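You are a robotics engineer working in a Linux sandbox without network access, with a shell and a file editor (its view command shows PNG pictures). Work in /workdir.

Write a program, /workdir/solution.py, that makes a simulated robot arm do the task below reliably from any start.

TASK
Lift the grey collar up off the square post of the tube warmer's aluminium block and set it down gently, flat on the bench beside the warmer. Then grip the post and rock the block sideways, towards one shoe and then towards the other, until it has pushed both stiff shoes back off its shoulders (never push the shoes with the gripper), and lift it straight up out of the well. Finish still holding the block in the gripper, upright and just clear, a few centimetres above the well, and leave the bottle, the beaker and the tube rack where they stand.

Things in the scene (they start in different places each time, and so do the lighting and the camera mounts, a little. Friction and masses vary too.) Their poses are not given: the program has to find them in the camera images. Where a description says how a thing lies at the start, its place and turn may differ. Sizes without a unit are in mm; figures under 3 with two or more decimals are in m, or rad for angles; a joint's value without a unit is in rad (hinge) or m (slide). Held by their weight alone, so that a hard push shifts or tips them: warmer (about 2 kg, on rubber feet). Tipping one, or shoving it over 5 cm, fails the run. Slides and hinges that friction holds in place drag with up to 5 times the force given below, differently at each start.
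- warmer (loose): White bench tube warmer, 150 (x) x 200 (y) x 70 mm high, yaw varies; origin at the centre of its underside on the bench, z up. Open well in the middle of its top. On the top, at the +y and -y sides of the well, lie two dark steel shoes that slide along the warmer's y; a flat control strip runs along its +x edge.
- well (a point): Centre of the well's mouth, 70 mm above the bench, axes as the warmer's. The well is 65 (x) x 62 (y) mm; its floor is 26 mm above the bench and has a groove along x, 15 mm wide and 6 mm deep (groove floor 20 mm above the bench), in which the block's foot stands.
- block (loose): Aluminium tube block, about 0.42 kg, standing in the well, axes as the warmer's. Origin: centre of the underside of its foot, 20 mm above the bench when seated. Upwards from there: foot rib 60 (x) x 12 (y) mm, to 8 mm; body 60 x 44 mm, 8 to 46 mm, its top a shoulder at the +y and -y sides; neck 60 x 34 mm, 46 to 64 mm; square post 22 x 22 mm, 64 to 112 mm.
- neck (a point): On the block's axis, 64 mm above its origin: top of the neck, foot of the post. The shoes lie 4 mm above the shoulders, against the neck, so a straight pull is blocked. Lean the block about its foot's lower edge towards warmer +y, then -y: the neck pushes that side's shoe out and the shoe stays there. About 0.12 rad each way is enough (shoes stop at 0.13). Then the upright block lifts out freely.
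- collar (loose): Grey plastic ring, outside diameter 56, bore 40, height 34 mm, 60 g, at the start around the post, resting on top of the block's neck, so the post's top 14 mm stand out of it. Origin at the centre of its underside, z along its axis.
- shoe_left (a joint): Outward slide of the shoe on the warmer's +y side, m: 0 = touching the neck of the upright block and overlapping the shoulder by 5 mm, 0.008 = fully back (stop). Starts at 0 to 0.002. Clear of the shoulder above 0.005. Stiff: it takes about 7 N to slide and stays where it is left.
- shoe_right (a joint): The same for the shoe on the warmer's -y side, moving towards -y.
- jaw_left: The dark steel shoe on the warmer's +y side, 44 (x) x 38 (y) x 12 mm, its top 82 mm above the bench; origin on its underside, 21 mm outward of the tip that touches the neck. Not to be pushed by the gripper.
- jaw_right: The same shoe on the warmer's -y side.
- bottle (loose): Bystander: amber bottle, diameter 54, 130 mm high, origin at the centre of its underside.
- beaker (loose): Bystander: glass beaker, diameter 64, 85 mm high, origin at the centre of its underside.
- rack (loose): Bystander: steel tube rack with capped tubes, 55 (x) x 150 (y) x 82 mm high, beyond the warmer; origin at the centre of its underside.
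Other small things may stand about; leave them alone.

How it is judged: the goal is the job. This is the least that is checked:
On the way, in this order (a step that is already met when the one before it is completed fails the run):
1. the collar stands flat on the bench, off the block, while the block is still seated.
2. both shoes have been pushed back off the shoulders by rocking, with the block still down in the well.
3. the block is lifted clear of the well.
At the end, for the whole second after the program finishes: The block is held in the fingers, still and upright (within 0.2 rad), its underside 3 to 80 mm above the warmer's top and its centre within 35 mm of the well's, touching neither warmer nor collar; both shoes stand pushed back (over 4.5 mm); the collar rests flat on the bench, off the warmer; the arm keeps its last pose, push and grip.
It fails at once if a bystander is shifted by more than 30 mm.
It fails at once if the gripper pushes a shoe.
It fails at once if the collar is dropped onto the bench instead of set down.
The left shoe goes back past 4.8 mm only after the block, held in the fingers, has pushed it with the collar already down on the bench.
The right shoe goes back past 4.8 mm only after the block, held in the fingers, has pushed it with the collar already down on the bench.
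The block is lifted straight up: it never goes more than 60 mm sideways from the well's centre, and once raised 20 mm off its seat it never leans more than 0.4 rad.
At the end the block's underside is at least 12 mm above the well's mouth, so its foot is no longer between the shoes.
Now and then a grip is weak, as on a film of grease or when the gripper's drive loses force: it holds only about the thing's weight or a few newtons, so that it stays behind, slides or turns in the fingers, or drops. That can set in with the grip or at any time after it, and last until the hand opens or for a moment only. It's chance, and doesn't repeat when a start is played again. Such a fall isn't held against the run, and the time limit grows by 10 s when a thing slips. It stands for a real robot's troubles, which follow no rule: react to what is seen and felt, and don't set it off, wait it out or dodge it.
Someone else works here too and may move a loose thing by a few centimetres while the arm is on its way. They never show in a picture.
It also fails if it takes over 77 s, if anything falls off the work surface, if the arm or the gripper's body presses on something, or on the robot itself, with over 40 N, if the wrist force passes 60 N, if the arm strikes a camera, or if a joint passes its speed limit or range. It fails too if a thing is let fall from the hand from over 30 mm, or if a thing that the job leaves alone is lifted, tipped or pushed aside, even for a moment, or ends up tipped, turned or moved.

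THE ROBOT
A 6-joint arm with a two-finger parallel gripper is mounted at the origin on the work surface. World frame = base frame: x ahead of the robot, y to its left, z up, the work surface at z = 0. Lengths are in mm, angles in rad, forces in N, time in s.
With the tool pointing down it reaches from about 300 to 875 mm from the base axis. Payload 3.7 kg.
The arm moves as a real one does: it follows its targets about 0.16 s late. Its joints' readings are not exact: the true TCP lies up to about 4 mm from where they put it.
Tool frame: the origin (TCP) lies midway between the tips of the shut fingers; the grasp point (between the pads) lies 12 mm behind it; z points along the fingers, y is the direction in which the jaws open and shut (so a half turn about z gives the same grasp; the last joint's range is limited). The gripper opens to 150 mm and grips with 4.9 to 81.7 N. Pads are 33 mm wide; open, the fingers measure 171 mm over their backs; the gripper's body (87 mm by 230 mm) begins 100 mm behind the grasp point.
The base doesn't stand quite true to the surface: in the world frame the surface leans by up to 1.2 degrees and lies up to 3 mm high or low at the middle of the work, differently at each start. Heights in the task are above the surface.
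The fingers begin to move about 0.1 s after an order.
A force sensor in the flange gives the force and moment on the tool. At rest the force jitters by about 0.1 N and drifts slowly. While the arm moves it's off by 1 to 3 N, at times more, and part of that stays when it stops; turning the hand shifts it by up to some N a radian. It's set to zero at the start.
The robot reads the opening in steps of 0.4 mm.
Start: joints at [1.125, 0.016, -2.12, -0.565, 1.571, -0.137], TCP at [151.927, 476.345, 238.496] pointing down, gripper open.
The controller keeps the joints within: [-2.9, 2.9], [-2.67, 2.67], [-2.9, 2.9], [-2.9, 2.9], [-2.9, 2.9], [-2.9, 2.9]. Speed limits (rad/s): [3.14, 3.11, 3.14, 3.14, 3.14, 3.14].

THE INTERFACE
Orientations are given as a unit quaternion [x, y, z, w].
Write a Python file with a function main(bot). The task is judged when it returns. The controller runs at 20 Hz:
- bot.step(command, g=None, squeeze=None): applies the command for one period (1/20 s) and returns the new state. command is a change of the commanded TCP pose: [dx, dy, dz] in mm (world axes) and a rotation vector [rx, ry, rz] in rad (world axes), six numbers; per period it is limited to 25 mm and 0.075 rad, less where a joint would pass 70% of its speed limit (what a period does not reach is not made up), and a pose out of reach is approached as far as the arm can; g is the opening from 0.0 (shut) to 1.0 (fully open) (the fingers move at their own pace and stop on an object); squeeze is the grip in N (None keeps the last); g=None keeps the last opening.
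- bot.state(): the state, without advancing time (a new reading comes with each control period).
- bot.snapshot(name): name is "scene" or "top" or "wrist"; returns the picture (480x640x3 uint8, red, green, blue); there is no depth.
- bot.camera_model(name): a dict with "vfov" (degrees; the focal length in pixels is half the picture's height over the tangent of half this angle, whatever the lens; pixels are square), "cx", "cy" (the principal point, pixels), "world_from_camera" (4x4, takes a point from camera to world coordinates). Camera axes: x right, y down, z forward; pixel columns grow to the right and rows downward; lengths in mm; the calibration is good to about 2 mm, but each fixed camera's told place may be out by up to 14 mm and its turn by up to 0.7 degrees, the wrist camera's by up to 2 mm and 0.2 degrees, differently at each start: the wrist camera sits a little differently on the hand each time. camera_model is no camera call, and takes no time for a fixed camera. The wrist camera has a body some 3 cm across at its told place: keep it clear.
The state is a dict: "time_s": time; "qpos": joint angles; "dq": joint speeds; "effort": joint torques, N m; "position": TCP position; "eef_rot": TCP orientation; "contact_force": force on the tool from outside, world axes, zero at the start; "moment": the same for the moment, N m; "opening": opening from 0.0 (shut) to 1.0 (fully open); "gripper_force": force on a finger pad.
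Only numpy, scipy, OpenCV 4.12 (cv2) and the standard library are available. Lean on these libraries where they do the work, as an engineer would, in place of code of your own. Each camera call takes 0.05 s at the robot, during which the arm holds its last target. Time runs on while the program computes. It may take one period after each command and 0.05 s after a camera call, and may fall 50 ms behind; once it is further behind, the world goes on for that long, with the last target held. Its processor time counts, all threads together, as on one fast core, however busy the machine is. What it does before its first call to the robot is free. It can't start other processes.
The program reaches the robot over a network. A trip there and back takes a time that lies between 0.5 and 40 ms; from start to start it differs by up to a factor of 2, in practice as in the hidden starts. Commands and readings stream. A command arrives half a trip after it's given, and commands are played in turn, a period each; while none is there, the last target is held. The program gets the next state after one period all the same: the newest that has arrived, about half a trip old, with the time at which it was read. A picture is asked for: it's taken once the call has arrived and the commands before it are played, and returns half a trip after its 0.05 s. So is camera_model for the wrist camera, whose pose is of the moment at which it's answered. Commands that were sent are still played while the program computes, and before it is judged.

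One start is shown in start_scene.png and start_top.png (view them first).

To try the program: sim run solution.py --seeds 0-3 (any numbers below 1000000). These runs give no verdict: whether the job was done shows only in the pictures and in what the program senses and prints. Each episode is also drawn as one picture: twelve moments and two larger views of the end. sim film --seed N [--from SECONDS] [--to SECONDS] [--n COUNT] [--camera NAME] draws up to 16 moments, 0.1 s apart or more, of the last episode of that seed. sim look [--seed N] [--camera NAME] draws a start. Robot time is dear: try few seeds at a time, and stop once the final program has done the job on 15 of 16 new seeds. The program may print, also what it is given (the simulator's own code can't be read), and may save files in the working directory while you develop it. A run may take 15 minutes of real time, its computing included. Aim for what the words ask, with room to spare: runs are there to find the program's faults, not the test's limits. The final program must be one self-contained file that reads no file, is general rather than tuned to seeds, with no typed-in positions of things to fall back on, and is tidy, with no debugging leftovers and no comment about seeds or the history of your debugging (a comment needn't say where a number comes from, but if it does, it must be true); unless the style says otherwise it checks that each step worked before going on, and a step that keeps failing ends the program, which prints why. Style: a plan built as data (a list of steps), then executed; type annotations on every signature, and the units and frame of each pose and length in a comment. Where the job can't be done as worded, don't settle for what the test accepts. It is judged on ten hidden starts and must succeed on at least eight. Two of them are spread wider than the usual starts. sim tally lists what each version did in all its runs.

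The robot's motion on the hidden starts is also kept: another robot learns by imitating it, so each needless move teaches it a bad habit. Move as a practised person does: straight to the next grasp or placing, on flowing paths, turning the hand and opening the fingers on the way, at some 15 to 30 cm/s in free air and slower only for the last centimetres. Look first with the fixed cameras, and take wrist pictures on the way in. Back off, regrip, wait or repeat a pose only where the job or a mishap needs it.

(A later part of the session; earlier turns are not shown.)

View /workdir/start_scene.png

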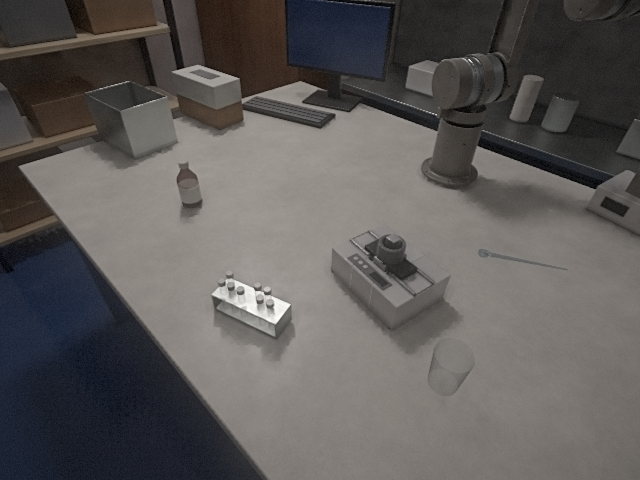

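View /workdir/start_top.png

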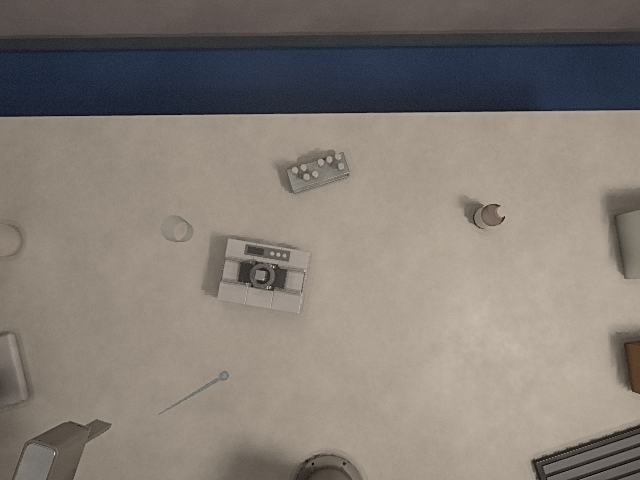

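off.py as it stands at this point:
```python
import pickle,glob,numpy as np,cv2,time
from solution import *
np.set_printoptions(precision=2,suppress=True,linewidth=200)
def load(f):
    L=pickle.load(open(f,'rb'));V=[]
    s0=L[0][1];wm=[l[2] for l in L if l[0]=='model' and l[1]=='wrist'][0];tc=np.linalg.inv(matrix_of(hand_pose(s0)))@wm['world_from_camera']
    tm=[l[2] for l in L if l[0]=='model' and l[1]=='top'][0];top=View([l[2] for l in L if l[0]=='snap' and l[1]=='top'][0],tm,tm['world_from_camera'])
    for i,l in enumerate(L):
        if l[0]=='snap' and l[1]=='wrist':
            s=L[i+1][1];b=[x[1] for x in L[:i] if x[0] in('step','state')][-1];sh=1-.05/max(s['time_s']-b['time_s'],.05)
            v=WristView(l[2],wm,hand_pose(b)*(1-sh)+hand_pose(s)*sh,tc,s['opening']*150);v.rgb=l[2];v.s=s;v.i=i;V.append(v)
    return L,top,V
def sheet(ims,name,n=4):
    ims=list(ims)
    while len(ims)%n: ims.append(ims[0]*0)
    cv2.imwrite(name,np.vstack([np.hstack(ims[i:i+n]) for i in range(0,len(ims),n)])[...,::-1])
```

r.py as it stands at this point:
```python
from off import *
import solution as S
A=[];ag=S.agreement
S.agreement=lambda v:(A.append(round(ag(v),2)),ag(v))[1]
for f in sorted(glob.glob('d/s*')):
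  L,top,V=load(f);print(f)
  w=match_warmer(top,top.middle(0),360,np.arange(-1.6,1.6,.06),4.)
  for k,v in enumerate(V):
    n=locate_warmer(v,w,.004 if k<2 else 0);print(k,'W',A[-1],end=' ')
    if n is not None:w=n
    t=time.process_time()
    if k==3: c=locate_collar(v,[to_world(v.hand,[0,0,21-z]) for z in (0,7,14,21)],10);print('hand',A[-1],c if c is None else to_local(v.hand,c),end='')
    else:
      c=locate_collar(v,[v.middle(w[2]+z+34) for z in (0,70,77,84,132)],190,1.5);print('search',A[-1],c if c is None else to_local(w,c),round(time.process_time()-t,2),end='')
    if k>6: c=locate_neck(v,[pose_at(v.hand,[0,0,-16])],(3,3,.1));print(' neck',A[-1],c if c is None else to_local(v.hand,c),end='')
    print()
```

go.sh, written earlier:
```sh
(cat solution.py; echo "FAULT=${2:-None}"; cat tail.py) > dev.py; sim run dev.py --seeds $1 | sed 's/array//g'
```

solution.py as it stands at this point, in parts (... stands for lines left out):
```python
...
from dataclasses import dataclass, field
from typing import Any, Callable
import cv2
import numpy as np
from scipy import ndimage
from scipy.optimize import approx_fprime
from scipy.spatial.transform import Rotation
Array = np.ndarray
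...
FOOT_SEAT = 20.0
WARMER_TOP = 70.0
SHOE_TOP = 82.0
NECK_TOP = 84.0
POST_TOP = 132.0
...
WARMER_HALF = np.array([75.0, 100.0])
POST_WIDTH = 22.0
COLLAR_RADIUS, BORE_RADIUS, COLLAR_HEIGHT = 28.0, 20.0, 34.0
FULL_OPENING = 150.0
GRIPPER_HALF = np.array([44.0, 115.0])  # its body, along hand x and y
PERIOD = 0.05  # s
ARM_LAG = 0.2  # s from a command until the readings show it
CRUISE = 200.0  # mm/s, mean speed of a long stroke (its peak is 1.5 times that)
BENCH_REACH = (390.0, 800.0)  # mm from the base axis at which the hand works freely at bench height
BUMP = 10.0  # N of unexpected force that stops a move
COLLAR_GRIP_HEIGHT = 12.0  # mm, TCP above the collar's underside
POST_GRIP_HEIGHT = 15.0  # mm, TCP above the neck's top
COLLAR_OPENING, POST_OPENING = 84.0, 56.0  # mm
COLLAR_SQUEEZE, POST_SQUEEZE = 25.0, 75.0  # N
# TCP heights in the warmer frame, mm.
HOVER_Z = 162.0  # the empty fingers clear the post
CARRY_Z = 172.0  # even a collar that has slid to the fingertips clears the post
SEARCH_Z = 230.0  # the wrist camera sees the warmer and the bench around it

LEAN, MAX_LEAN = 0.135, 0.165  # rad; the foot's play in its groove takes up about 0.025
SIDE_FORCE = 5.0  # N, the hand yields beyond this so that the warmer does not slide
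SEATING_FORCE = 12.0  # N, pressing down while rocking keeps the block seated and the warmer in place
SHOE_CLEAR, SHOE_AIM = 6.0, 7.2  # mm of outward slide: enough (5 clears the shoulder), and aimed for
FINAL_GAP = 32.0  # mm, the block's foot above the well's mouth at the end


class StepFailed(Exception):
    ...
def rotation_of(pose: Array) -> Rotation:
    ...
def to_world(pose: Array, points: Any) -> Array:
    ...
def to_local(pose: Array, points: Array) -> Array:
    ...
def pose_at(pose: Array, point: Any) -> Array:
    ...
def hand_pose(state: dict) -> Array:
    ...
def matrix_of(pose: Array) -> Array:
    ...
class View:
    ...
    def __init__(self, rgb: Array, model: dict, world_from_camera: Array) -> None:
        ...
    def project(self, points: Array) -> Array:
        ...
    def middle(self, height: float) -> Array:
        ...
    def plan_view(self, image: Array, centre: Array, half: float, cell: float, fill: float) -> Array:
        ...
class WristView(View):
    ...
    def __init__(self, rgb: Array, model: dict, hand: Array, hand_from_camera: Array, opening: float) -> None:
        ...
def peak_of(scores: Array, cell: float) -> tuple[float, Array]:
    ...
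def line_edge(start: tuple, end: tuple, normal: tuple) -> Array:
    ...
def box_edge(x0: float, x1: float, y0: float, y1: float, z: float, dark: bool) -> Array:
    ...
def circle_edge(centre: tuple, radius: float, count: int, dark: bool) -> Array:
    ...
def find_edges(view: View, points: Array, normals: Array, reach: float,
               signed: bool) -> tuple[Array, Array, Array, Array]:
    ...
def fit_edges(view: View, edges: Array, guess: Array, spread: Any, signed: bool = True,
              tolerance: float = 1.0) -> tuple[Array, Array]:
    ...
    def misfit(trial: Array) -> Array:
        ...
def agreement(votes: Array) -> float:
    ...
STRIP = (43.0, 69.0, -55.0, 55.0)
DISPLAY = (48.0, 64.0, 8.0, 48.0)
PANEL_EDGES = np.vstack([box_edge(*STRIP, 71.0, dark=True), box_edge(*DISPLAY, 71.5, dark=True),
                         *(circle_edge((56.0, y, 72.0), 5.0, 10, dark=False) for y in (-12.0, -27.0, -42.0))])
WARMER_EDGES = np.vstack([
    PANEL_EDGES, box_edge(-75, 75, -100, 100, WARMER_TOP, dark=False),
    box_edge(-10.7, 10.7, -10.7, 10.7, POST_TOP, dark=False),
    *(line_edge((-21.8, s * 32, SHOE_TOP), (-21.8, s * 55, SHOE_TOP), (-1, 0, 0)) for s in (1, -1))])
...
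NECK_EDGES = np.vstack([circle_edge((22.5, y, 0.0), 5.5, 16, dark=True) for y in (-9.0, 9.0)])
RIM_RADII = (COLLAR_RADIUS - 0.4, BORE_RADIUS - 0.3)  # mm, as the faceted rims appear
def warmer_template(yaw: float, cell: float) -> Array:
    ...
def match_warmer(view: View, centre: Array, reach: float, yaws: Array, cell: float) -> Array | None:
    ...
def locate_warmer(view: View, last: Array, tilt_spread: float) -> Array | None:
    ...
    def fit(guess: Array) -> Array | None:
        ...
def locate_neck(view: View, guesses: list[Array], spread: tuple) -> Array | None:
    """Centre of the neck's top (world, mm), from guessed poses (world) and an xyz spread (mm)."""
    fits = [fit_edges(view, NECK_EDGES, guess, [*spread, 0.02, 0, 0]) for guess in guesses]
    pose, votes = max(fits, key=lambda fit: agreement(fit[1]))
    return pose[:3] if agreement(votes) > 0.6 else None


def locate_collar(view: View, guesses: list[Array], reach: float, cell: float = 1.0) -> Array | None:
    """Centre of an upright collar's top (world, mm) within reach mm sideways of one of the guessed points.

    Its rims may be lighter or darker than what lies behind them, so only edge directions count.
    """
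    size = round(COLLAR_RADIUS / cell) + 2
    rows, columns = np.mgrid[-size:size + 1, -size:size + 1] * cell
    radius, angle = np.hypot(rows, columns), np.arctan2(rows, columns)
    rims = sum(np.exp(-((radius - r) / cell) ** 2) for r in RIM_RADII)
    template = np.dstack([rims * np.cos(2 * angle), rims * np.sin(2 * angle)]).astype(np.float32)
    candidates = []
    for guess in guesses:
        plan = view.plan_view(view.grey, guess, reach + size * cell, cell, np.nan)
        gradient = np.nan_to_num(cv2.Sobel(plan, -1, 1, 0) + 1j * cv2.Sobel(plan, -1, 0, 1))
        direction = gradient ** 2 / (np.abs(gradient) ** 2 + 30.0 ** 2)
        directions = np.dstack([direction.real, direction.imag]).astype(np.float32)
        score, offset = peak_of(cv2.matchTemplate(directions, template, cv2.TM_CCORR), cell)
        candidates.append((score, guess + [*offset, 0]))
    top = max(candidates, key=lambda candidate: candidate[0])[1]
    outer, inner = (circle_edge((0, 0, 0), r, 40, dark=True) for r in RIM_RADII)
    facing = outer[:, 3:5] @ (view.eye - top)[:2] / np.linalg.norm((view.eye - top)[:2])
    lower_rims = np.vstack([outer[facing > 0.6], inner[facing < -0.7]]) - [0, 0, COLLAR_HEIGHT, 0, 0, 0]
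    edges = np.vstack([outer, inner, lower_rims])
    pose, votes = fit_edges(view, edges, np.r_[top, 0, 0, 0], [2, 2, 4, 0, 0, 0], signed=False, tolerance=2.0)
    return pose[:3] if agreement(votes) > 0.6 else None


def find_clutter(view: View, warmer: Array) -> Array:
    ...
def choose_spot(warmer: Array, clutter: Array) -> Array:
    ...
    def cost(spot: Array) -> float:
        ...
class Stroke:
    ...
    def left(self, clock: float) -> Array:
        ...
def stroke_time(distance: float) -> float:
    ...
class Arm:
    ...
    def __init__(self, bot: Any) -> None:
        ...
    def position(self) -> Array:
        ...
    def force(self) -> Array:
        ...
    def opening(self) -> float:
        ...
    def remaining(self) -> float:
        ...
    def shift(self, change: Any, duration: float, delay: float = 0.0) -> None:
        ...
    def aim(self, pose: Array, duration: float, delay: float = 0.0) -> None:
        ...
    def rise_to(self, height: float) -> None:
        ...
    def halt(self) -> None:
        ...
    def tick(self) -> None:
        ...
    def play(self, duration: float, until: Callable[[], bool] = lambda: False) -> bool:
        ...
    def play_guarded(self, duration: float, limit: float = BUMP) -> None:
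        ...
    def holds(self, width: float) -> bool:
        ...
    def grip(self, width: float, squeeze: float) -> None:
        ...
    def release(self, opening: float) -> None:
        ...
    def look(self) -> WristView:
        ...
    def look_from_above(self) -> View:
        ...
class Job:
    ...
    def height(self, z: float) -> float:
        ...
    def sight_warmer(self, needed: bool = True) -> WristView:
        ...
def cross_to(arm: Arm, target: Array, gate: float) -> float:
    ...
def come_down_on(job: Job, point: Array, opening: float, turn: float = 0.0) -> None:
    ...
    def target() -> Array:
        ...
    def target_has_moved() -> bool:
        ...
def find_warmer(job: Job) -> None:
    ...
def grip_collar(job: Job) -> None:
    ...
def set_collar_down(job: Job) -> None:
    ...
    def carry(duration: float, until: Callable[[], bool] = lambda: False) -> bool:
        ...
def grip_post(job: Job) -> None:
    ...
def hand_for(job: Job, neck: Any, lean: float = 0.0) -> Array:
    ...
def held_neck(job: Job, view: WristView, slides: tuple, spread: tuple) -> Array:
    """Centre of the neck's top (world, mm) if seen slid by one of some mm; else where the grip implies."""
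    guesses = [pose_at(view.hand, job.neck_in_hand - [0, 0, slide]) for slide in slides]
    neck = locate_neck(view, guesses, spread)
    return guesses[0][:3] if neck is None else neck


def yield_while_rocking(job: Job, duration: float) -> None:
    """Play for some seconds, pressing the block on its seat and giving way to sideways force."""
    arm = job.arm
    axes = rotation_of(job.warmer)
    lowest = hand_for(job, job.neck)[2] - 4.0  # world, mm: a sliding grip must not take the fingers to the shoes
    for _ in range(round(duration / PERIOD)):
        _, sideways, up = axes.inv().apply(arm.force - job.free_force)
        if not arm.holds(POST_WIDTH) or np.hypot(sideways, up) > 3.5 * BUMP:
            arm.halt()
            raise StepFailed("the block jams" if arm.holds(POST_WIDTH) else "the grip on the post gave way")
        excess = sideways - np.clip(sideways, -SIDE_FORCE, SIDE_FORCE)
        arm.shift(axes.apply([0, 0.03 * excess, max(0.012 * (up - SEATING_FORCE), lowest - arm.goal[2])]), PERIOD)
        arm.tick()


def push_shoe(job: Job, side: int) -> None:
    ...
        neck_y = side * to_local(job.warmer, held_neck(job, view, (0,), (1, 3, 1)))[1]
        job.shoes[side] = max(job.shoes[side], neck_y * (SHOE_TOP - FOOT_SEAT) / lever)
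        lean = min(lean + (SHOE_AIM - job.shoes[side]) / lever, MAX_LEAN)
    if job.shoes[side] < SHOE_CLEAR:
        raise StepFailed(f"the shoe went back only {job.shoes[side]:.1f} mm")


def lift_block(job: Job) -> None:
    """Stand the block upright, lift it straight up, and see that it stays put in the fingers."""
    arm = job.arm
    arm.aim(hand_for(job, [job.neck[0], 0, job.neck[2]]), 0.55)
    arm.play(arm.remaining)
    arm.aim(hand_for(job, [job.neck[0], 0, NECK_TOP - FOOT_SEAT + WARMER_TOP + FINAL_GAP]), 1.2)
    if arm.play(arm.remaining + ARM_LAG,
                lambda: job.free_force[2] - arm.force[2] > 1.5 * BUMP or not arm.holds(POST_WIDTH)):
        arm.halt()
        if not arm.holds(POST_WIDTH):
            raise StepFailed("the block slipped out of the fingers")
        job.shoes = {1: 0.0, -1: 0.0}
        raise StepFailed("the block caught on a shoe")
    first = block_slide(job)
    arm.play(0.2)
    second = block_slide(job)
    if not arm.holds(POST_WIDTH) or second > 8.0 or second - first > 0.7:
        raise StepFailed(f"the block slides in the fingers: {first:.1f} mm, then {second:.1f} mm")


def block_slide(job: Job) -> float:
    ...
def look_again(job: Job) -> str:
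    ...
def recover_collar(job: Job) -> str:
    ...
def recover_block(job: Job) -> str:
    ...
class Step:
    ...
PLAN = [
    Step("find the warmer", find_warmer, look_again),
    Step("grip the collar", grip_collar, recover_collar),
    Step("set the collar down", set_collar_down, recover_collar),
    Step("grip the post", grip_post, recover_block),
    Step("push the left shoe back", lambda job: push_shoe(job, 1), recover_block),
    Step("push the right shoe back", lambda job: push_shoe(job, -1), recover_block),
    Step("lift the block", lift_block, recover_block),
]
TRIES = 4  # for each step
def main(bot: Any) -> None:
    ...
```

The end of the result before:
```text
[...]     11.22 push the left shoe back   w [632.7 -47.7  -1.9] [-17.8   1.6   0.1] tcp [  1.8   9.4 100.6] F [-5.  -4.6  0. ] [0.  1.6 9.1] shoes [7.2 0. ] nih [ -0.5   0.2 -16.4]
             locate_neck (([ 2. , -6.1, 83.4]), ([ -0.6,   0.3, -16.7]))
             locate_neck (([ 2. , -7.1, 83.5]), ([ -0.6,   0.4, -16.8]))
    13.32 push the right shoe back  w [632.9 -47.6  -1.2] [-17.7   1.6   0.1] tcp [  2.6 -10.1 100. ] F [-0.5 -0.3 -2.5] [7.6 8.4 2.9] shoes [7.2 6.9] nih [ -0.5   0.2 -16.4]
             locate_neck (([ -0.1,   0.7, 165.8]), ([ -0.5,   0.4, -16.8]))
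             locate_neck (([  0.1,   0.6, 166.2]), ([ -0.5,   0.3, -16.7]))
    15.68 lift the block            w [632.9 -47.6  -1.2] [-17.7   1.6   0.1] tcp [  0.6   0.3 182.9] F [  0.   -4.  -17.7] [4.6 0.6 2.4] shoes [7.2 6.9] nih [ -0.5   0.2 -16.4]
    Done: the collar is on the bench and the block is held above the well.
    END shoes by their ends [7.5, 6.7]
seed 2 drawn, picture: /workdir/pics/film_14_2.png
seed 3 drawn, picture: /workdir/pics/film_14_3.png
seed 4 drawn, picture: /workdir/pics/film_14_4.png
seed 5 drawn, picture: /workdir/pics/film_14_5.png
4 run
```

```bash
cd /workdir; cat > r.py <<'E'
from off import *
import os
f=max(glob.glob('d/s630*'),key=os.path.getmtime)
L,top,V=load(f);c=L[0][1]['position'].copy();w=np.array([630.5,108,2.3,-.338,.001,.009]);R=rotation_of(w).inv()
for k,l in enumerate([l for l in L if l[0]=='step']):
    c+=l[2][:3];s=l[1]
    if (9.2<s['time_s']<13.8 and k%2): print(round(s['time_s'],2),to_local(w,c),to_local(w,s['position']),round(R.apply(rotation_of(hand_pose(s)).apply([0,0,1]))[1],3),R.apply(s['contact_force']),round(s['opening']*150,1))
S=[l[1] for l in L if l[0] in('step','state')];t=np.array([s['time_s'] for s in S]);P=np.array([s['position'] for s in S]);v=np.linalg.norm(np.diff(P,axis=0),axis=1)/np.maximum(np.diff(t),1e-3)
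im=np.full((400,1700,3),255,'u1');cv2.polylines(im,[np.c_[t[1:]*100,380-v].astype('i4')],False,(255,0,0));cv2.polylines(im,[np.c_[t*100,380-P[:,2]].astype('i4')],False,(0,0,255));cv2.imwrite('m0.png',im)
E
python3 r.py
```

View /workdir/m0.png

View /workdir/pics/film_14_5.png

```text
9.22 [-0.1   0.11 99.14] [ -1.     0.05 107.45] 0.001 [-0.27  4.71  0.37] 56.0
9.32 [-0.08  0.08 98.9 ] [ -0.59   0.24 102.05] 0.001 [-0.38  4.83 -0.22] 56.0
9.42 [-0.08  0.07 98.84] [ -0.29   0.4  100.14] 0.001 [-0.66  4.87 -0.14] 56.0
9.52 [-0.08  0.07 98.84] [  0.15   0.62 100.26] 0.0 [-0.21  4.63  0.43] 45.1
9.62 [-0.08  0.07 98.84] [  0.31   0.7  100.39] -0.0 [-0.48  4.42  0.5 ] 28.3
9.72 [-0.08  0.07 98.84] [  0.45   0.32 100.33] 0.001 [-1.32  1.79  2.66] 21.6
9.87 [-0.06  0.47 98.66] [  0.47   0.35 100.31] 0.001 [-1.96  0.5   6.69] 21.6
9.97 [-0.03  1.54 98.56] [  0.58   0.43 100.3 ] 0.003 [-2.72 -0.58  8.4 ] 21.6
10.07 [ 0.02  3.03 98.48] [  0.87   0.66 100.29] 0.015 [-3.   -2.01  8.56] 21.6
10.17 [ 0.08  4.65 98.41] [  1.24   1.25 100.29] 0.033 [-2.91 -3.54 10.04] 21.6
10.27 [ 0.13  6.26 98.38] [  1.43   2.77 100.36] 0.054 [-3.08 -2.99  9.35] 21.6
10.37 [ 0.19  7.68 98.32] [  1.46   4.51 100.26] 0.077 [-2.8  -2.82  8.65] 21.6
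10.47 [ 0.22  8.72 98.24] [  1.47   6.24 100.23] 0.099 [-2.43 -2.78  8.66] 21.6
10.57 [ 0.24  9.13 98.17] [  1.55   7.62 100.23] 0.118 [-3.29 -3.14 10.14] 21.6
10.67 [ 0.24  8.97 98.14] [  1.59   8.49 100.29] 0.129 [-4.09 -3.48 11.08] 21.6
10.82 [ 0.24  8.79 98.13] [  1.57   8.79 100.35] 0.134 [-3.65 -2.64 10.66] 21.6
10.92 [ 0.24  7.97 98.1 ] [  1.58   8.8  100.38] 0.134 [-3.57 -2.2  10.55] 21.6
11.02 [ 0.23  6.58 98.1 ] [  1.77   8.78 100.29] 0.13 [-4.7  -2.97 15.72] 21.6
11.12 [ 0.22  4.76 98.17] [  1.89   8.4  100.2 ] 0.116 [-1.    0.46 11.31] 21.6
11.22 [ 0.2   2.71 98.14] [  1.82   7.5  100.16] 0.096 [-0.46  2.55 10.82] 21.6
11.32 [ 0.19  0.44 98.12] [  1.85   5.62 100.24] 0.072 [-0.72  2.22 10.59] 21.6
11.42 [ 0.17 -1.95 98.09] [  1.9    3.37 100.26] 0.045 [-0.64  2.11 11.07] 21.6
11.52 [ 0.16 -4.33 98.07] [  1.89   1.1  100.29] 0.015 [0.38 2.84 9.98] 21.6
11.62 [ 0.14 -6.59 98.02] [  1.89  -1.19 100.25] -0.016 [ 0.16  3.04 10.33] 21.6
11.72 [ 0.13 -8.62 97.99] [  1.63  -2.69 100.35] -0.049 [0.91 7.62 8.98] 21.6
11.82 [  0.11 -10.31  97.92] [  1.54  -4.36 100.4 ] -0.077 [0.95 7.33 9.9 ] 21.6
11.92 [  0.11 -11.53  97.87] [  1.55  -6.25 100.4 ] -0.101 [ 0.38  7.01 10.59] 21.6
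12.02 [  0.1  -12.18  97.84] [  1.55  -7.76 100.35] -0.119 [ 0.83  6.96 10.37] 21.6
12.12 [  0.1  -12.25  97.8 ] [  1.53  -8.72 100.33] -0.131 [ 0.95  7.64 10.07] 21.6
12.22 [  0.1  -12.25  97.78] [  1.58  -9.06 100.37] -0.136 [ 0.41  7.92 10.31] 21.6
12.38 [  0.14 -12.39  97.76] [  1.56  -9.08 100.36] -0.138 [ 0.29  7.07 10.52] 21.6
12.47 [  0.24 -12.69  97.72] [  1.59  -9.18 100.39] -0.14 [-0.11  6.61 10.93] 21.6
12.57 [  0.34 -13.01  97.71] [  1.6   -9.44 100.36] -0.145 [-1.42  6.09 12.79] 21.6
12.68 [  0.4  -13.2   97.75] [  1.72  -9.86 100.41] -0.151 [-3.18  5.52 15.44] 21.6
12.78 [  0.4  -13.21  97.85] [  1.76 -10.25 100.47] -0.156 [-3.67  4.91 15.56] 21.6
12.88 [  0.4  -13.21  97.89] [  1.75 -10.43 100.46] -0.158 [-3.4   4.83 15.09] 21.6
13.03 [  0.4  -12.12  98.1 ] [  1.72 -10.46 100.48] -0.158 [-3.31  4.73 14.67] 21.6
13.12 [ 0.39 -9.43 98.6 ] [  1.75 -10.37 100.47] -0.152 [-2.45  5.11 14.08] 21.6
13.22 [ 0.39 -6.06 99.23] [  1.52  -9.1  100.36] -0.127 [0.58 5.78 5.18] 21.6
13.32 [ 0.38 -2.92 99.81] [  1.02  -6.69 100.44] -0.091 [-0.22  5.31  3.  ] 21.6
13.43 [  0.38  -0.91 100.19] [  0.56  -3.67 100.43] -0.052 [ 0.68  5.44 -0.36] 21.6
13.53 [  0.38  -0.62 100.66] [  0.01  -0.99 100.37] -0.022 [-0.06  4.53 -1.81] 21.6
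13.62 [  0.38  -0.62 103.77] [ -0.45   0.23 100.38] -0.007 [-0.5   5.47 -3.62] 21.6
13.72 [  0.38  -0.62 109.44] [ -1.06  -0.34 100.75] -0.001 [-0.47  4.67 -5.83] 21.6
```

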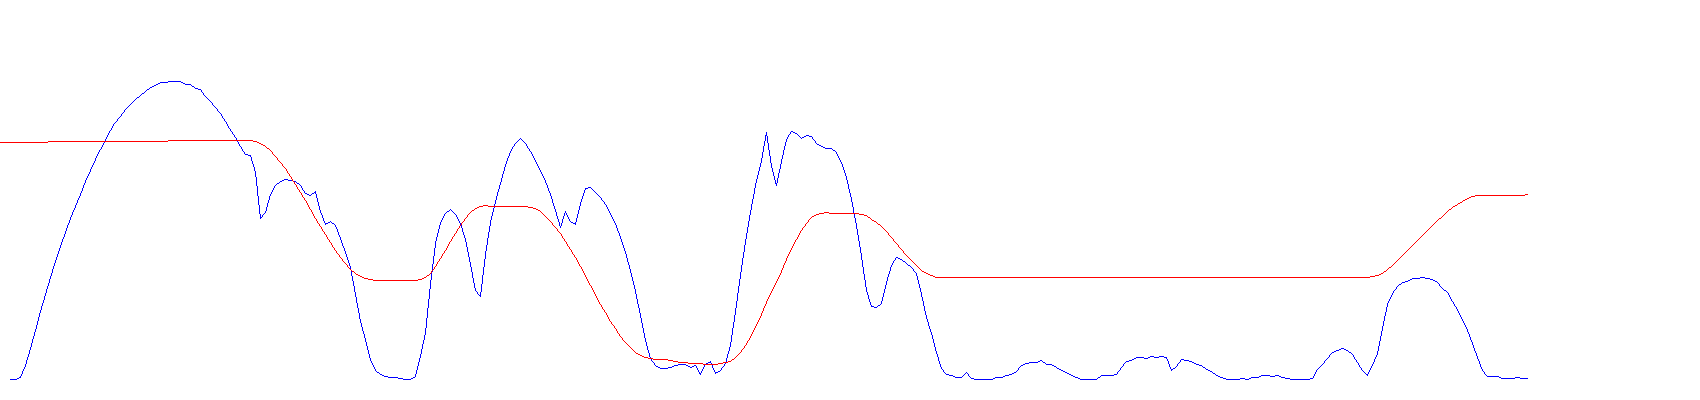

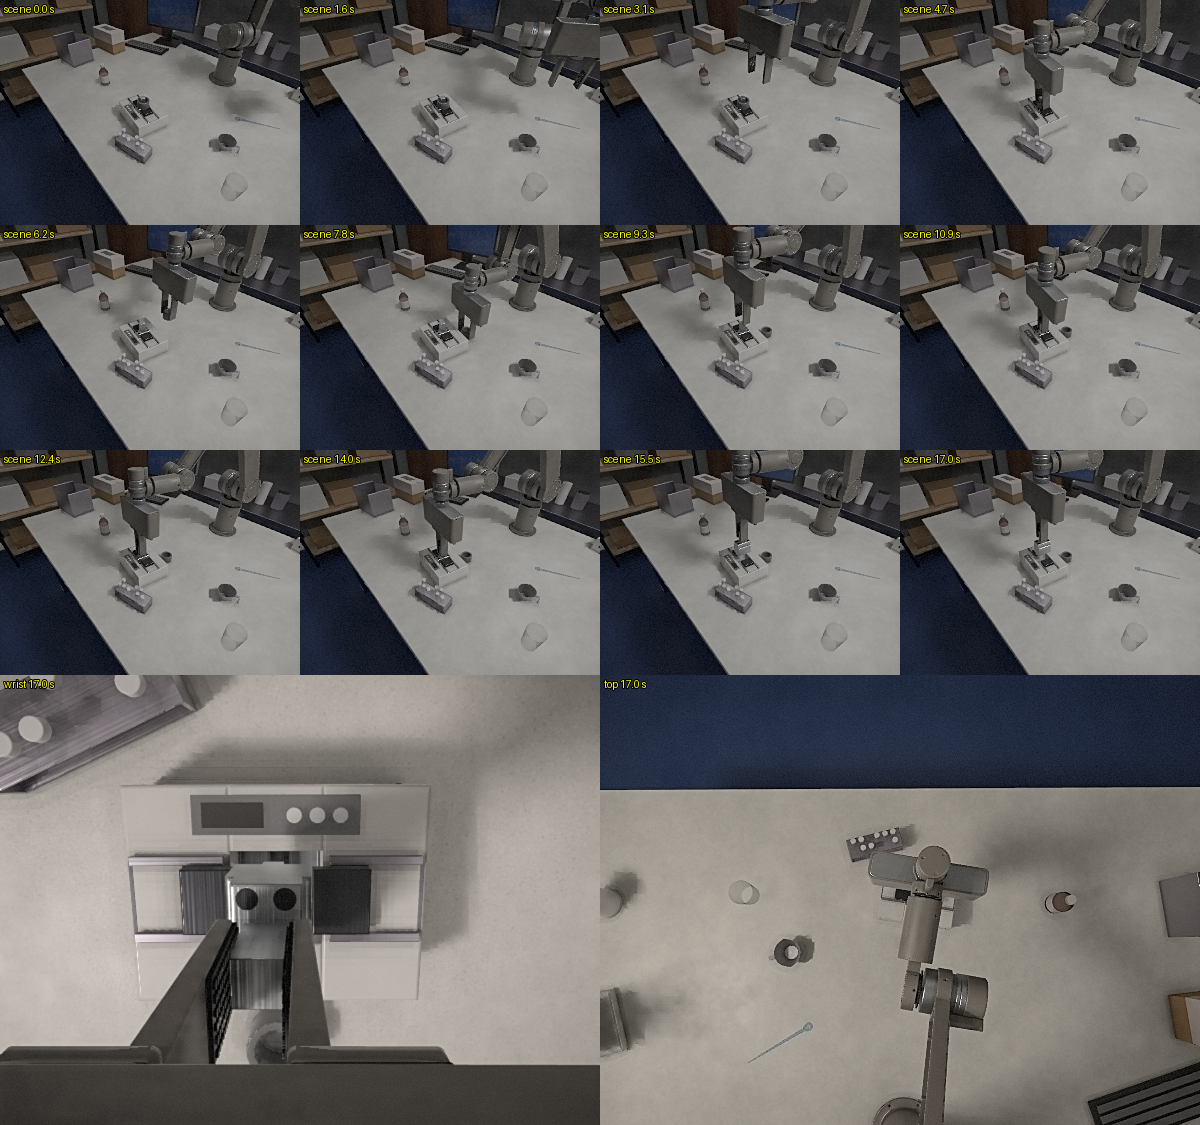

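```bash
cd /workdir; python3 - <<'E'
exec(open('ed.py').read())
between("def yield_while_rocking","def lift_block",'''def yield_to_forces(job: Job) -> None:
    """Play one period of rocking, pressing the block on its seat and giving way to sideways force."""
    arm = job.arm
    axes = rotation_of(job.warmer)
    _, sideways, up = axes.inv().apply(arm.force - job.free_force)
    if not arm.holds(POST_WIDTH) or np.hypot(sideways, up) > 3.5 * BUMP:
        arm.halt()
        raise StepFailed("the block jams" if arm.holds(POST_WIDTH) else "the grip on the post gave way")
    lowest = hand_for(job, job.neck)[2] - 4.0  # world, mm: a sliding grip must not take the fingers to the shoes
    excess = sideways - np.clip(sideways, -SIDE_FORCE, SIDE_FORCE)
    arm.shift(axes.apply([0, 0.03 * excess, max(0.012 * (up - SEATING_FORCE), lowest - arm.goal[2])]), PERIOD)
    arm.tick()


def push_shoe(job: Job, side: int) -> None:
    """Lean the block about its foot until the neck has pushed back the shoe on a side (+1 or -1 along y)."""
    arm = job.arm
    lever = SHOE_TOP - FOOT_SEAT  # mm from the foot to where the neck meets the shoe
    axis = np.array([0, 0, NECK_TOP - FOOT_SEAT])  # mm from the foot to the neck's top

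    def leaning(lean: float) -> Array:
        return hand_for(job, [job.neck[0], side * axis[2] * np.sin(lean), NECK_TOP], side * lean)

    def foot_and_shoe(hand: Array, neck: Array) -> tuple[float, float]:
        """Outward offsets (warmer frame, mm) of the block's axis at its foot and at the shoe."""
        foot = neck - rotation_of(hand).apply(axis)
        foot_y, neck_y = side * to_local(job.warmer, np.array([foot, neck]))[:, 1]
        return foot_y, foot_y + (neck_y - foot_y) * lever / axis[2]

    lean, unfelt = LEAN, 0.0  # rad; mm by which the pictures show less slide than the hand's pose implies
    for _ in range(3):
        if job.shoes[side] >= SHOE_CLEAR:
            return
        pose = leaning(lean)
        pose[2] = min(arm.goal[2], pose[2])
        duration = 0.35 + 3.5 * np.linalg.norm((pose - arm.goal)[4:])
        arm.aim(pose, duration)
        for _ in range(round((duration + ARM_LAG) / PERIOD)):
            yield_to_forces(job)
            hand = hand_pose(arm.state)
            foot, shoe = foot_and_shoe(hand, to_world(hand, job.neck_in_hand))
            if shoe > 1.0:  # the shoe pushes the foot across its groove: lean further to make up for that
                change = 0.25 * (min((SHOE_AIM + unfelt - foot) / lever, MAX_LEAN) - lean)
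                arm.shift(leaning(lean + change) - leaning(lean), PERIOD)
                lean += change
        view = job.sight_warmer()
        seen = foot_and_shoe(view.hand, held_neck(job, view, (0,), (1, 3, 1)))[1]
        unfelt = foot_and_shoe(view.hand, to_world(view.hand, job.neck_in_hand))[1] - seen
        job.shoes[side] = max(job.shoes[side], seen)
    if job.shoes[side] < SHOE_CLEAR:
        raise StepFailed(f"the shoe went back only {job.shoes[side]:.1f} mm")


''')
rep("LEAN, MAX_LEAN = 0.135, 0.165  # rad; the foot's play in its groove takes up about 0.025","LEAN, MAX_LEAN = 0.13, 0.165  # rad")
rep("6.0, 7.2","6.0, 7.1")
rep("    return pose[:3] if agreement(votes) > 0.6 else None\n\n\ndef find_clutter","    return pose[:3] if agreement(votes) > 0.5 else None\n\n\ndef find_clutter")
save()
E
sh go.sh 6-7; echo ======A;  sh go.sh 8 "('set the collar down',0.1,.5,'open',4)"; echo ======B;  sh go.sh 9 "('set the collar down',0.85,.3,'open',4)"; echo ======C;  sh go.sh 10 "('lift the block',1.5,.3,'open',4)"
```

```text
seed 6: ran (16.52 s, 0.05 s of it while the program computed)
  peaks (forces smoothed over 0.04 s; joint_speed as a share of its limit): {'wrist_N': 18.49, 'joint_speed': 0.3}
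  printed:
     0.00 find the warmer           w [509.6 -63.5   0. ] [-10.   0.   0.] tcp [-409.9  501.3  238.2] F [0 0 0] [0 0 0]
     4.31 grip the collar           w [512.3 -57.8   4.4] [-10.4   1.    0.1] tcp [ 0.5 -0.1 97.2] F [-1.  -5.2 -2.2] [3.3 1.8 2.2]
             locate_collar (([ -37.2, -168.4,  168.3]), ([ 1.6,  0.7, 22. ]))
             locate_collar (([ -37.7, -175.4,   35.6]), ([  2.4,  -0.4, -14.5]))
     7.81 set the collar down       w [512.3 -57.8   4.4] [-10.4   1.    0.1] tcp [ -40.1 -174.8   60.9] F [-1.8 -1.1 -5.8] [ 2.2  1.5 13.7]
             locate_neck (([ 0.2,  0.9, 84. ]), ([ -0.1,   0.5, -14. ]))
    10.07 grip the post             w [512.3 -57.9   5.1] [-10.6   1.    0.1] tcp [ 0.3  0.3 98. ] F [-0.7 -1.4 -2.5] [1.5 4.2 1.5] shoes [0. 0.] nih [ -0.1   0.5 -14. ]
             locate_neck (([ 0.7,  6.8, 82.3]), ([ -0.5,   0.6, -15.3]))
    11.17 push the left shoe back   w [512.4 -57.5   5.4] [-10.9   1.    0.1] tcp [ 1.1  8.4 97.6] F [-1.8 -6.8  0. ] [0.5 0.3 9.9] shoes [6.5 0. ] nih [ -0.1   0.5 -14. ]
             locate_neck (([ 1.8, -6.7, 83.9]), ([ -0.5,   0.5, -15.5]))
    12.77 push the right shoe back  w [512.2 -57.8   4.1] [-10.4   1.    0.1] tcp [ 2.3 -9.4 99.2] F [-1.9  0.  -1.5] [ 4.2 10.5  5.7] shoes [6.5 6.4] nih [ -0.1   0.5 -14. ]
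             locate_neck (([ -0.4,   0.3, 164.8]), ([ -0.2,   0.5, -14.8]))
             locate_neck (([ -0.2,   0.1, 165.3]), ([ -0.2,   0.6, -14.7]))
    15.12 lift the block            w [512.2 -57.8   4.1] [-10.4   1.    0.1] tcp [  0.1  -0.4 180.1] F [ -1.6  -5.3 -21.1] [3.5 0.  0.9] shoes [6.5 6.4] nih [ -0.1   0.5 -14. ]
    Done: the collar is on the bench and the block is held above the well.
    END shoes by their ends [8.0, 7.1]
seed 7: ran (18.77 s)
  peaks (forces smoothed over 0.04 s; joint_speed as a share of its limit): {'wrist_N': 16.99, 'joint_speed': 0.41}
  printed:
     0.00 find the warmer           w [558.   29.4   0. ] [-22.   0.   0.] tcp [-493.9  347.   237.8] F [0 0 0] [0 0 0]
     4.01 grip the collar           w [562.7  34.    1.1] [-21.5   0.9  -0.9] tcp [ 0.7  0.4 97.7] F [-2.6 -4.6 -2.2] [2.4 0.9 1.6]
             locate_collar (([-127.5,    3.4,  170. ]), ([ 2.1,  1.4, 21.3]))
             locate_collar (([-132.1,    2. ,   38.2]), ([  5.5,   0.8, -10. ]))
     7.56 set the collar down       w [562.7  34.    1.1] [-21.5   0.9  -0.9] tcp [-137.4    1.4   59.1] F [-4.3 -1.2 -4.3] [ 1.5  0.9 17.4]
             locate_neck (([ 0.5,  1.2, 84. ]), ([ -0.3,   1.3, -15.5]))
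     9.67 grip the post             w [562.7  34.1   2.4] [-21.5   0.9  -0.9] tcp [ 0.7 -0.  99.4] F [-3.  -3.9 -1.6] [1.1 0.  4.2] shoes [0. 0.] nih [ -0.3   1.3 -15.5]
     9.87 push the left shoe back   w [562.7  34.1   2.4] [-21.5   0.9  -0.9] tcp [ 0.7 -0.2 99.2] F [ 0.  -1.6 -3.6] [2.6 0.  0. ] shoes [0. 0.] nih [ -0.3   1.3 -15.5]
    Could not push the left shoe back: the grip on the post gave way.
             locate_neck (([ 0.3,  1.4, 83.2]), ([ -0.3,   1.5, -15.7]))
             locate_neck (([ 0.1,  0.4, 84.6]), ([ -0.4,   0.8, -17.6]))
             locate_neck (([ 0.5,  1.2, 84.6]), ([ -0.2,   1.5, -14.8]))
    12.37 grip the post             w [562.9  34.3   2.3] [-22.    0.9  -0.9] tcp [ 0.6 -0.2 99.4] F [-2.6 -4.6 -0.3] [0.3 0.1 3.5] shoes [0. 0.] nih [ -0.2   1.5 -14.8]
             locate_neck (([ 1.2,  6.9, 83.2]), ([ -0.7,   1.7, -15.6]))
    13.47 push the left shoe back   w [562.9  34.3   2.7] [-21.8   0.9  -0.9] tcp [ 1.8  7.4 98.9] F [-2.1 -2.6 -0.3] [0.2 1.  6.9] shoes [6.7 0. ] nih [ -0.2   1.5 -14.8]
             locate_neck (([ 1.1, -6.9, 83.1]), ([ -0.9,   1.4, -15.4]))
    15.07 push the right shoe back  w [563.   34.    2.9] [-21.8   0.9  -0.9] tcp [  2.  -10.7  98.1] F [-0.6 -0.3 -3.5] [ 5.7 10.6  2.1] shoes [6.7 6.6] nih [ -0.2   1.5 -14.8]
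             locate_neck (([ -0.1,   0.9, 167.8]), ([ -0.2,   1.6, -13.1]))
             locate_neck (([  0. ,   0.7, 168.1]), ([ -0.2,   1.6, -13.1]))
    17.43 lift the block            w [563.   34.    2.9] [-21.8   0.9  -0.9] tcp [  0.3  -0.9 181.3] F [ -0.8  -4.5 -16.3] [2.3 0.  0.9] shoes [6.7 6.6] nih [ -0.2   1.5 -14.8]
    Done: the collar is on the bench and the block is held above the well.
    END shoes by their ends [6.8, 10.1]
seed 6 drawn, picture: /workdir/pics/film_16_6.png
seed 7 drawn, picture: /workdir/pics/film_16_7.png
2 run
======A
seed 8: ran (19.42 s)
  peaks (forces smoothed over 0.04 s; joint_speed as a share of its limit): {'wrist_N': 15.7, 'joint_speed': 0.28}
  printed:
     0.00 find the warmer           w [465.9  24.    0. ] [26.  0.  0.] tcp [-187.5  517.4  237.7] F [0 0 0] [0 0 0]
     3.81 grip the collar           w [466.4  29.1   1.8] [22.5  0.2  1.1] tcp [ 0.7 -0.3 97.7] F [-3.6  0.  -1.9] [1.6 5.5 2.6]
     4.66 set the collar down       w [466.4  29.1   1.8] [22.5  0.2  1.1] tcp [  0.1 -10.5 172.2] F [-0.8 -0.  -5.7] [1.5 2.6 0. ]
    Could not set the collar down: the collar slipped out of the fingers.
             locate_collar (([ -4.3,   1.9, 120.8]), ([  -4.1,   11.7, -108. ]))
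     7.16 grip the collar           w [466.4  29.1   1.8] [22.6  0.2  1.1] tcp [ 0.9  0.7 97.6] F [-1.1 -1.2 -0.5] [0.9 0.9 1.6]
             locate_collar (([  -6.2, -165. ,  172.9]), ([-5.1,  1.2, 22.4]))
             locate_collar (([  -3.9, -174.5,   37.4]), ([ -4.1,  -0.2, -14.3]))
    10.76 set the collar down       w [466.4  29.1   1.8] [22.6  0.2  1.1] tcp [  -0.  -174.2   62.7] F [-3.  -1.2 -5.2] [ 2.7  1.9 13.7]
             locate_neck (([-2.1,  0.6, 84. ]), ([ -2.8,   1.3, -16.6]))
    12.97 grip the post             w [466.5  29.1   2.3] [22.5  0.2  1.1] tcp [  0.6  -0.6 100.6] F [-1.9 -5.2 -1.5] [2.9 1.1 2.5] shoes [0. 0.] nih [ -2.8   1.3 -16.6]
             locate_neck (([-0.1,  7.6, 83. ]), ([ -4.4,   1.9, -17.5]))
    14.07 push the left shoe back   w [466.6  29.2   2.1] [22.6  0.2  1.1] tcp [  4.2   8.4 100.6] F [-3.5 -4.6 -2.2] [1.4 0.  7.6] shoes [7.3 0. ] nih [ -2.8   1.3 -16.6]
             locate_neck (([ 0.5, -6.6, 82. ]), ([ -4.9,   1.6, -17.6]))
    15.72 push the right shoe back  w [466.5  29.1   2.8] [22.3  0.2  1.1] tcp [  5.3 -10.6  99.2] F [ 0.   0.  -1.4] [ 3.3 11.3  2.9] shoes [7.3 6.3] nih [ -2.8   1.3 -16.6]
             locate_neck None
             locate_neck (([ -0.1,   0.4, 171.3]), ([ -3.1,   1.1, -11.8]))
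    18.07 lift the block            w [466.5  29.1   2.8] [22.3  0.2  1.1] tcp [  3.   -0.8 183.2] F [  0.  -4. -18.] [4.7 0.2 0. ] shoes [7.3 6.3] nih [ -2.8   1.3 -16.6]
    Done: the collar is on the bench and the block is held above the well.
    END shoes by their ends [7.0, 6.6]
seed 8 drawn, picture: /workdir/pics/film_17_8.png
1 run
======B
seed 9: ran (17.57 s)
  peaks (forces smoothed over 0.04 s; joint_speed as a share of its limit): {'wrist_N': 19.57, 'joint_speed': 0.22}
  printed:
     0.00 find the warmer           w [572.  -20.3   0. ] [26.  0.  0.] tcp [-278.6  587.6  237.8] F [0 0 0] [0 0 0]
     4.26 grip the collar           w [557.6 -27.4  -0.4] [21.9 -0.4  0.5] tcp [ 0.8  0.1 97.7] F [-3.6 -3.4 -1.6] [0.6 0.9 2.1]
     5.66 set the collar down       w [557.6 -27.4  -0.4] [21.9 -0.4  0.5] tcp [-118.4    0.4  159.2] F [-0.9 -1.6 -3.6] [2.  0.9 0. ]
    Could not set the collar down: the collar slipped out of the fingers.
             locate_warmer None
             locate_collar (([-234.2,   -6.1,   34. ]), ([-115.5,   -6.7, -194.8]))
             locate_neck (([ 0.1,  1.3, 84. ]), ([ -0.5,   0.1, -13.4]))
     8.47 grip the post             w [557.8 -27.5   1.6] [21.9 -0.4  0.5] tcp [ 0.6  1.2 97.5] F [-1.5 -1.6 -1.1] [0.6 3.5 1.1] shoes [0. 0.] nih [ -0.5   0.1 -13.4]
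     8.67 push the left shoe back   w [557.8 -27.5   1.6] [21.9 -0.4  0.5] tcp [ 0.4  0.9 97.4] F [-0.6  0.   0. ] [0.  0.2 0.9] shoes [0. 0.] nih [ -0.5   0.1 -13.4]
    Could not push the left shoe back: the grip on the post gave way.
             locate_neck (([-0.1,  0.9, 83.5]), ([ -0.6,   0.1, -13.9]))
             locate_neck (([-0.8,  0.6, 81. ]), ([ -2.1,   0.6, -18. ]))
             locate_neck (([-0.8,  1.4, 81. ]), ([ -0.4,   0.3, -15.7]))
    11.17 grip the post             w [557.8 -27.5   1.9] [22.  -0.4  0.5] tcp [-0.4  1.1 96.7] F [-0.2 -0.3 -0.3] [0.4 2.3 2.3] shoes [0. 0.] nih [ -0.4   0.3 -15.7]
             locate_neck (([ 0.3,  6.7, 80.9]), ([ -0.5,   0.4, -16.2]))
    12.28 push the left shoe back   w [557.8 -27.2   1.6] [21.8 -0.4  0.5] tcp [ 0.8  8.6 97. ] F [-2.2 -7.1 -0.3] [ 1.   0.8 11. ] shoes [6.4 0. ] nih [ -0.4   0.3 -15.7]
             locate_neck (([ 1.6, -6.3, 81.2]), ([ -0.4,   0.4, -15.8]))
    13.88 push the right shoe back  w [557.7 -27.7   2. ] [22.  -0.4  0.5] tcp [ 1.9 -9.1 96.9] F [-1.9 -0.7 -5.8] [ 3.7 10.1  6.6] shoes [6.4 6.1] nih [ -0.4   0.3 -15.7]
             locate_neck (([ -0.6,   0.4, 165.9]), ([ -0.4,   0.3, -15.9]))
             locate_neck (([ -0.7,   0.5, 165.7]), ([ -0.5,   0.3, -16.4]))
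    16.23 lift the block            w [557.7 -27.7   2. ] [22.  -0.4  0.5] tcp [ -0.1   0.2 182.2] F [ -2.1  -4.5 -12.6] [1.4 0.3 3.1] shoes [6.4 6.1] nih [ -0.4   0.3 -15.7]
    Done: the collar is on the bench and the block is held above the well.
    END shoes by their ends [5.8, 7.0]
seed 9 drawn, picture: /workdir/pics/film_18_9.png
1 run
======C
seed 10: ran (17.73 s)
  peaks (forces smoothed over 0.04 s; joint_speed as a share of its limit): {'wrist_N': 60.89, 'joint_speed': 0.49}
  printed:
     0.00 find the warmer           w [ 509.9 -128.1    0. ] [-28.   0.   0.] tcp [-511.2  481.4  237.7] F [0 0 0] [0 0 0]
     4.56 grip the collar           w [ 513.3 -129.3    1.8] [-28.3   0.8   1. ] tcp [ 0.6  0.1 97.7] F [-1.3 -0.2 -2.2] [3.2 3.3 2.3]
             locate_collar (([-132.3,    4.4,  169.3]), ([-0.7,  2.6, 22.7]))
             locate_collar (([-136.9,    3.4,   33.3]), ([  1.2,   2.3, -14.8]))
     8.06 set the collar down       w [ 513.3 -129.3    1.8] [-28.3   0.8   1. ] tcp [-138.2    1.2   58.8] F [-3.5 -1.3 -5.3] [ 2.6  1.6 19.7]
             locate_neck (([ 0.2,  0.7, 84. ]), ([ -0.5,   2. , -16.5]))
    10.16 grip the post             w [ 513.4 -129.1    1.8] [-28.5   0.8   1. ] tcp [  0.6  -1.2 100.6] F [-2.1 -8.7 -2. ] [1.9 0.  2.5] shoes [0. 0.] nih [ -0.5   2.  -16.5]
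             locate_neck (([ 0.7,  7.8, 82.8]), ([ -1. ,   2.4, -18.1]))
    11.27 push the left shoe back   w [ 513.3 -129.3    1.3] [-28.4   0.8   1. ] tcp [  1.6   7.9 101.1] F [-4.1  0.   0. ] [ 0.1  3.1 10.7] shoes [7.5 0. ] nih [ -0.5   2.  -16.5]
             locate_neck (([ 1.9, -6.5, 82. ]), ([ -0.9,   2.3, -18.3]))
    12.82 push the right shoe back  w [ 513.5 -129.4    2.8] [-28.4   0.8   1. ] tcp [  2.7 -11.7  99.7] F [-0.7 -0.2 -2.4] [8.6 9.9 4.6] shoes [7.5 6.2] nih [ -0.5   2.  -16.5]
    14.47 lift the block            w [ 513.5 -129.4    2.8] [-28.4   0.8   1. ] tcp [  1.3  -1.6 170.6] F [ -2.1  -6.3 -20.5] [2.1 0.2 0. ] shoes [7.5 6.2] nih [ -0.5   2.  -16.5]
    Could not lift the block: the block slipped out of the fingers.
             locate_neck (([  1.9,  -1.5, 141.3]), ([  0.1,  -0.2, -33.3]))
             locate_neck None
    15.77 grip the post             w [ 513.4 -128.6    2.2] [-28.6   0.8   1. ] tcp [  4.5  -0.3 140.9] F [-4.6 -0.9  0. ] [ 0.7  0.4 35.1] shoes [7.5 6.2] nih [ -0.5   2.  -16.5]
    Could not grip the post: the hand met something.
             locate_neck None
    16.47 grip the post             w [ 513.4 -128.9    2.1] [-28.5   0.8   1. ] tcp [  4.1   0.8 129.7] F [-4.6  0.  -0.5] [ 0.   1.5 23. ] shoes [7.5 6.2] nih [ -0.5   2.  -16.5]
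    Could not grip the post: the hand met something.
             locate_neck None
    17.02 grip the post             w [ 513.5 -128.9    2.3] [-28.5   0.8   1. ] tcp [  4.4   0.5 128.5] F [-5.7 -0.4 -0.4] [ 0.3  2.9 10. ] shoes [7.5 6.2] nih [ -0.5   2.  -16.5]
    Could not grip the post: the hand met something.
             locate_neck None
    17.57 grip the post             w [ 513.5 -129.     2.1] [-28.3   0.8   1. ] tcp [  5.    0.8 128.1] F [-5.9 -0.4 -0.3] [ 0.4  3.2 11.5] shoes [7.5 6.2] nih [ -0.5   2.  -16.5]
    Could not grip the post: the hand met something.
    Giving up: that was try 4.
    END shoes by their ends [8.3, 8.5]
seed 10 drawn, picture: /workdir/pics/film_19_10.png
1 run
```

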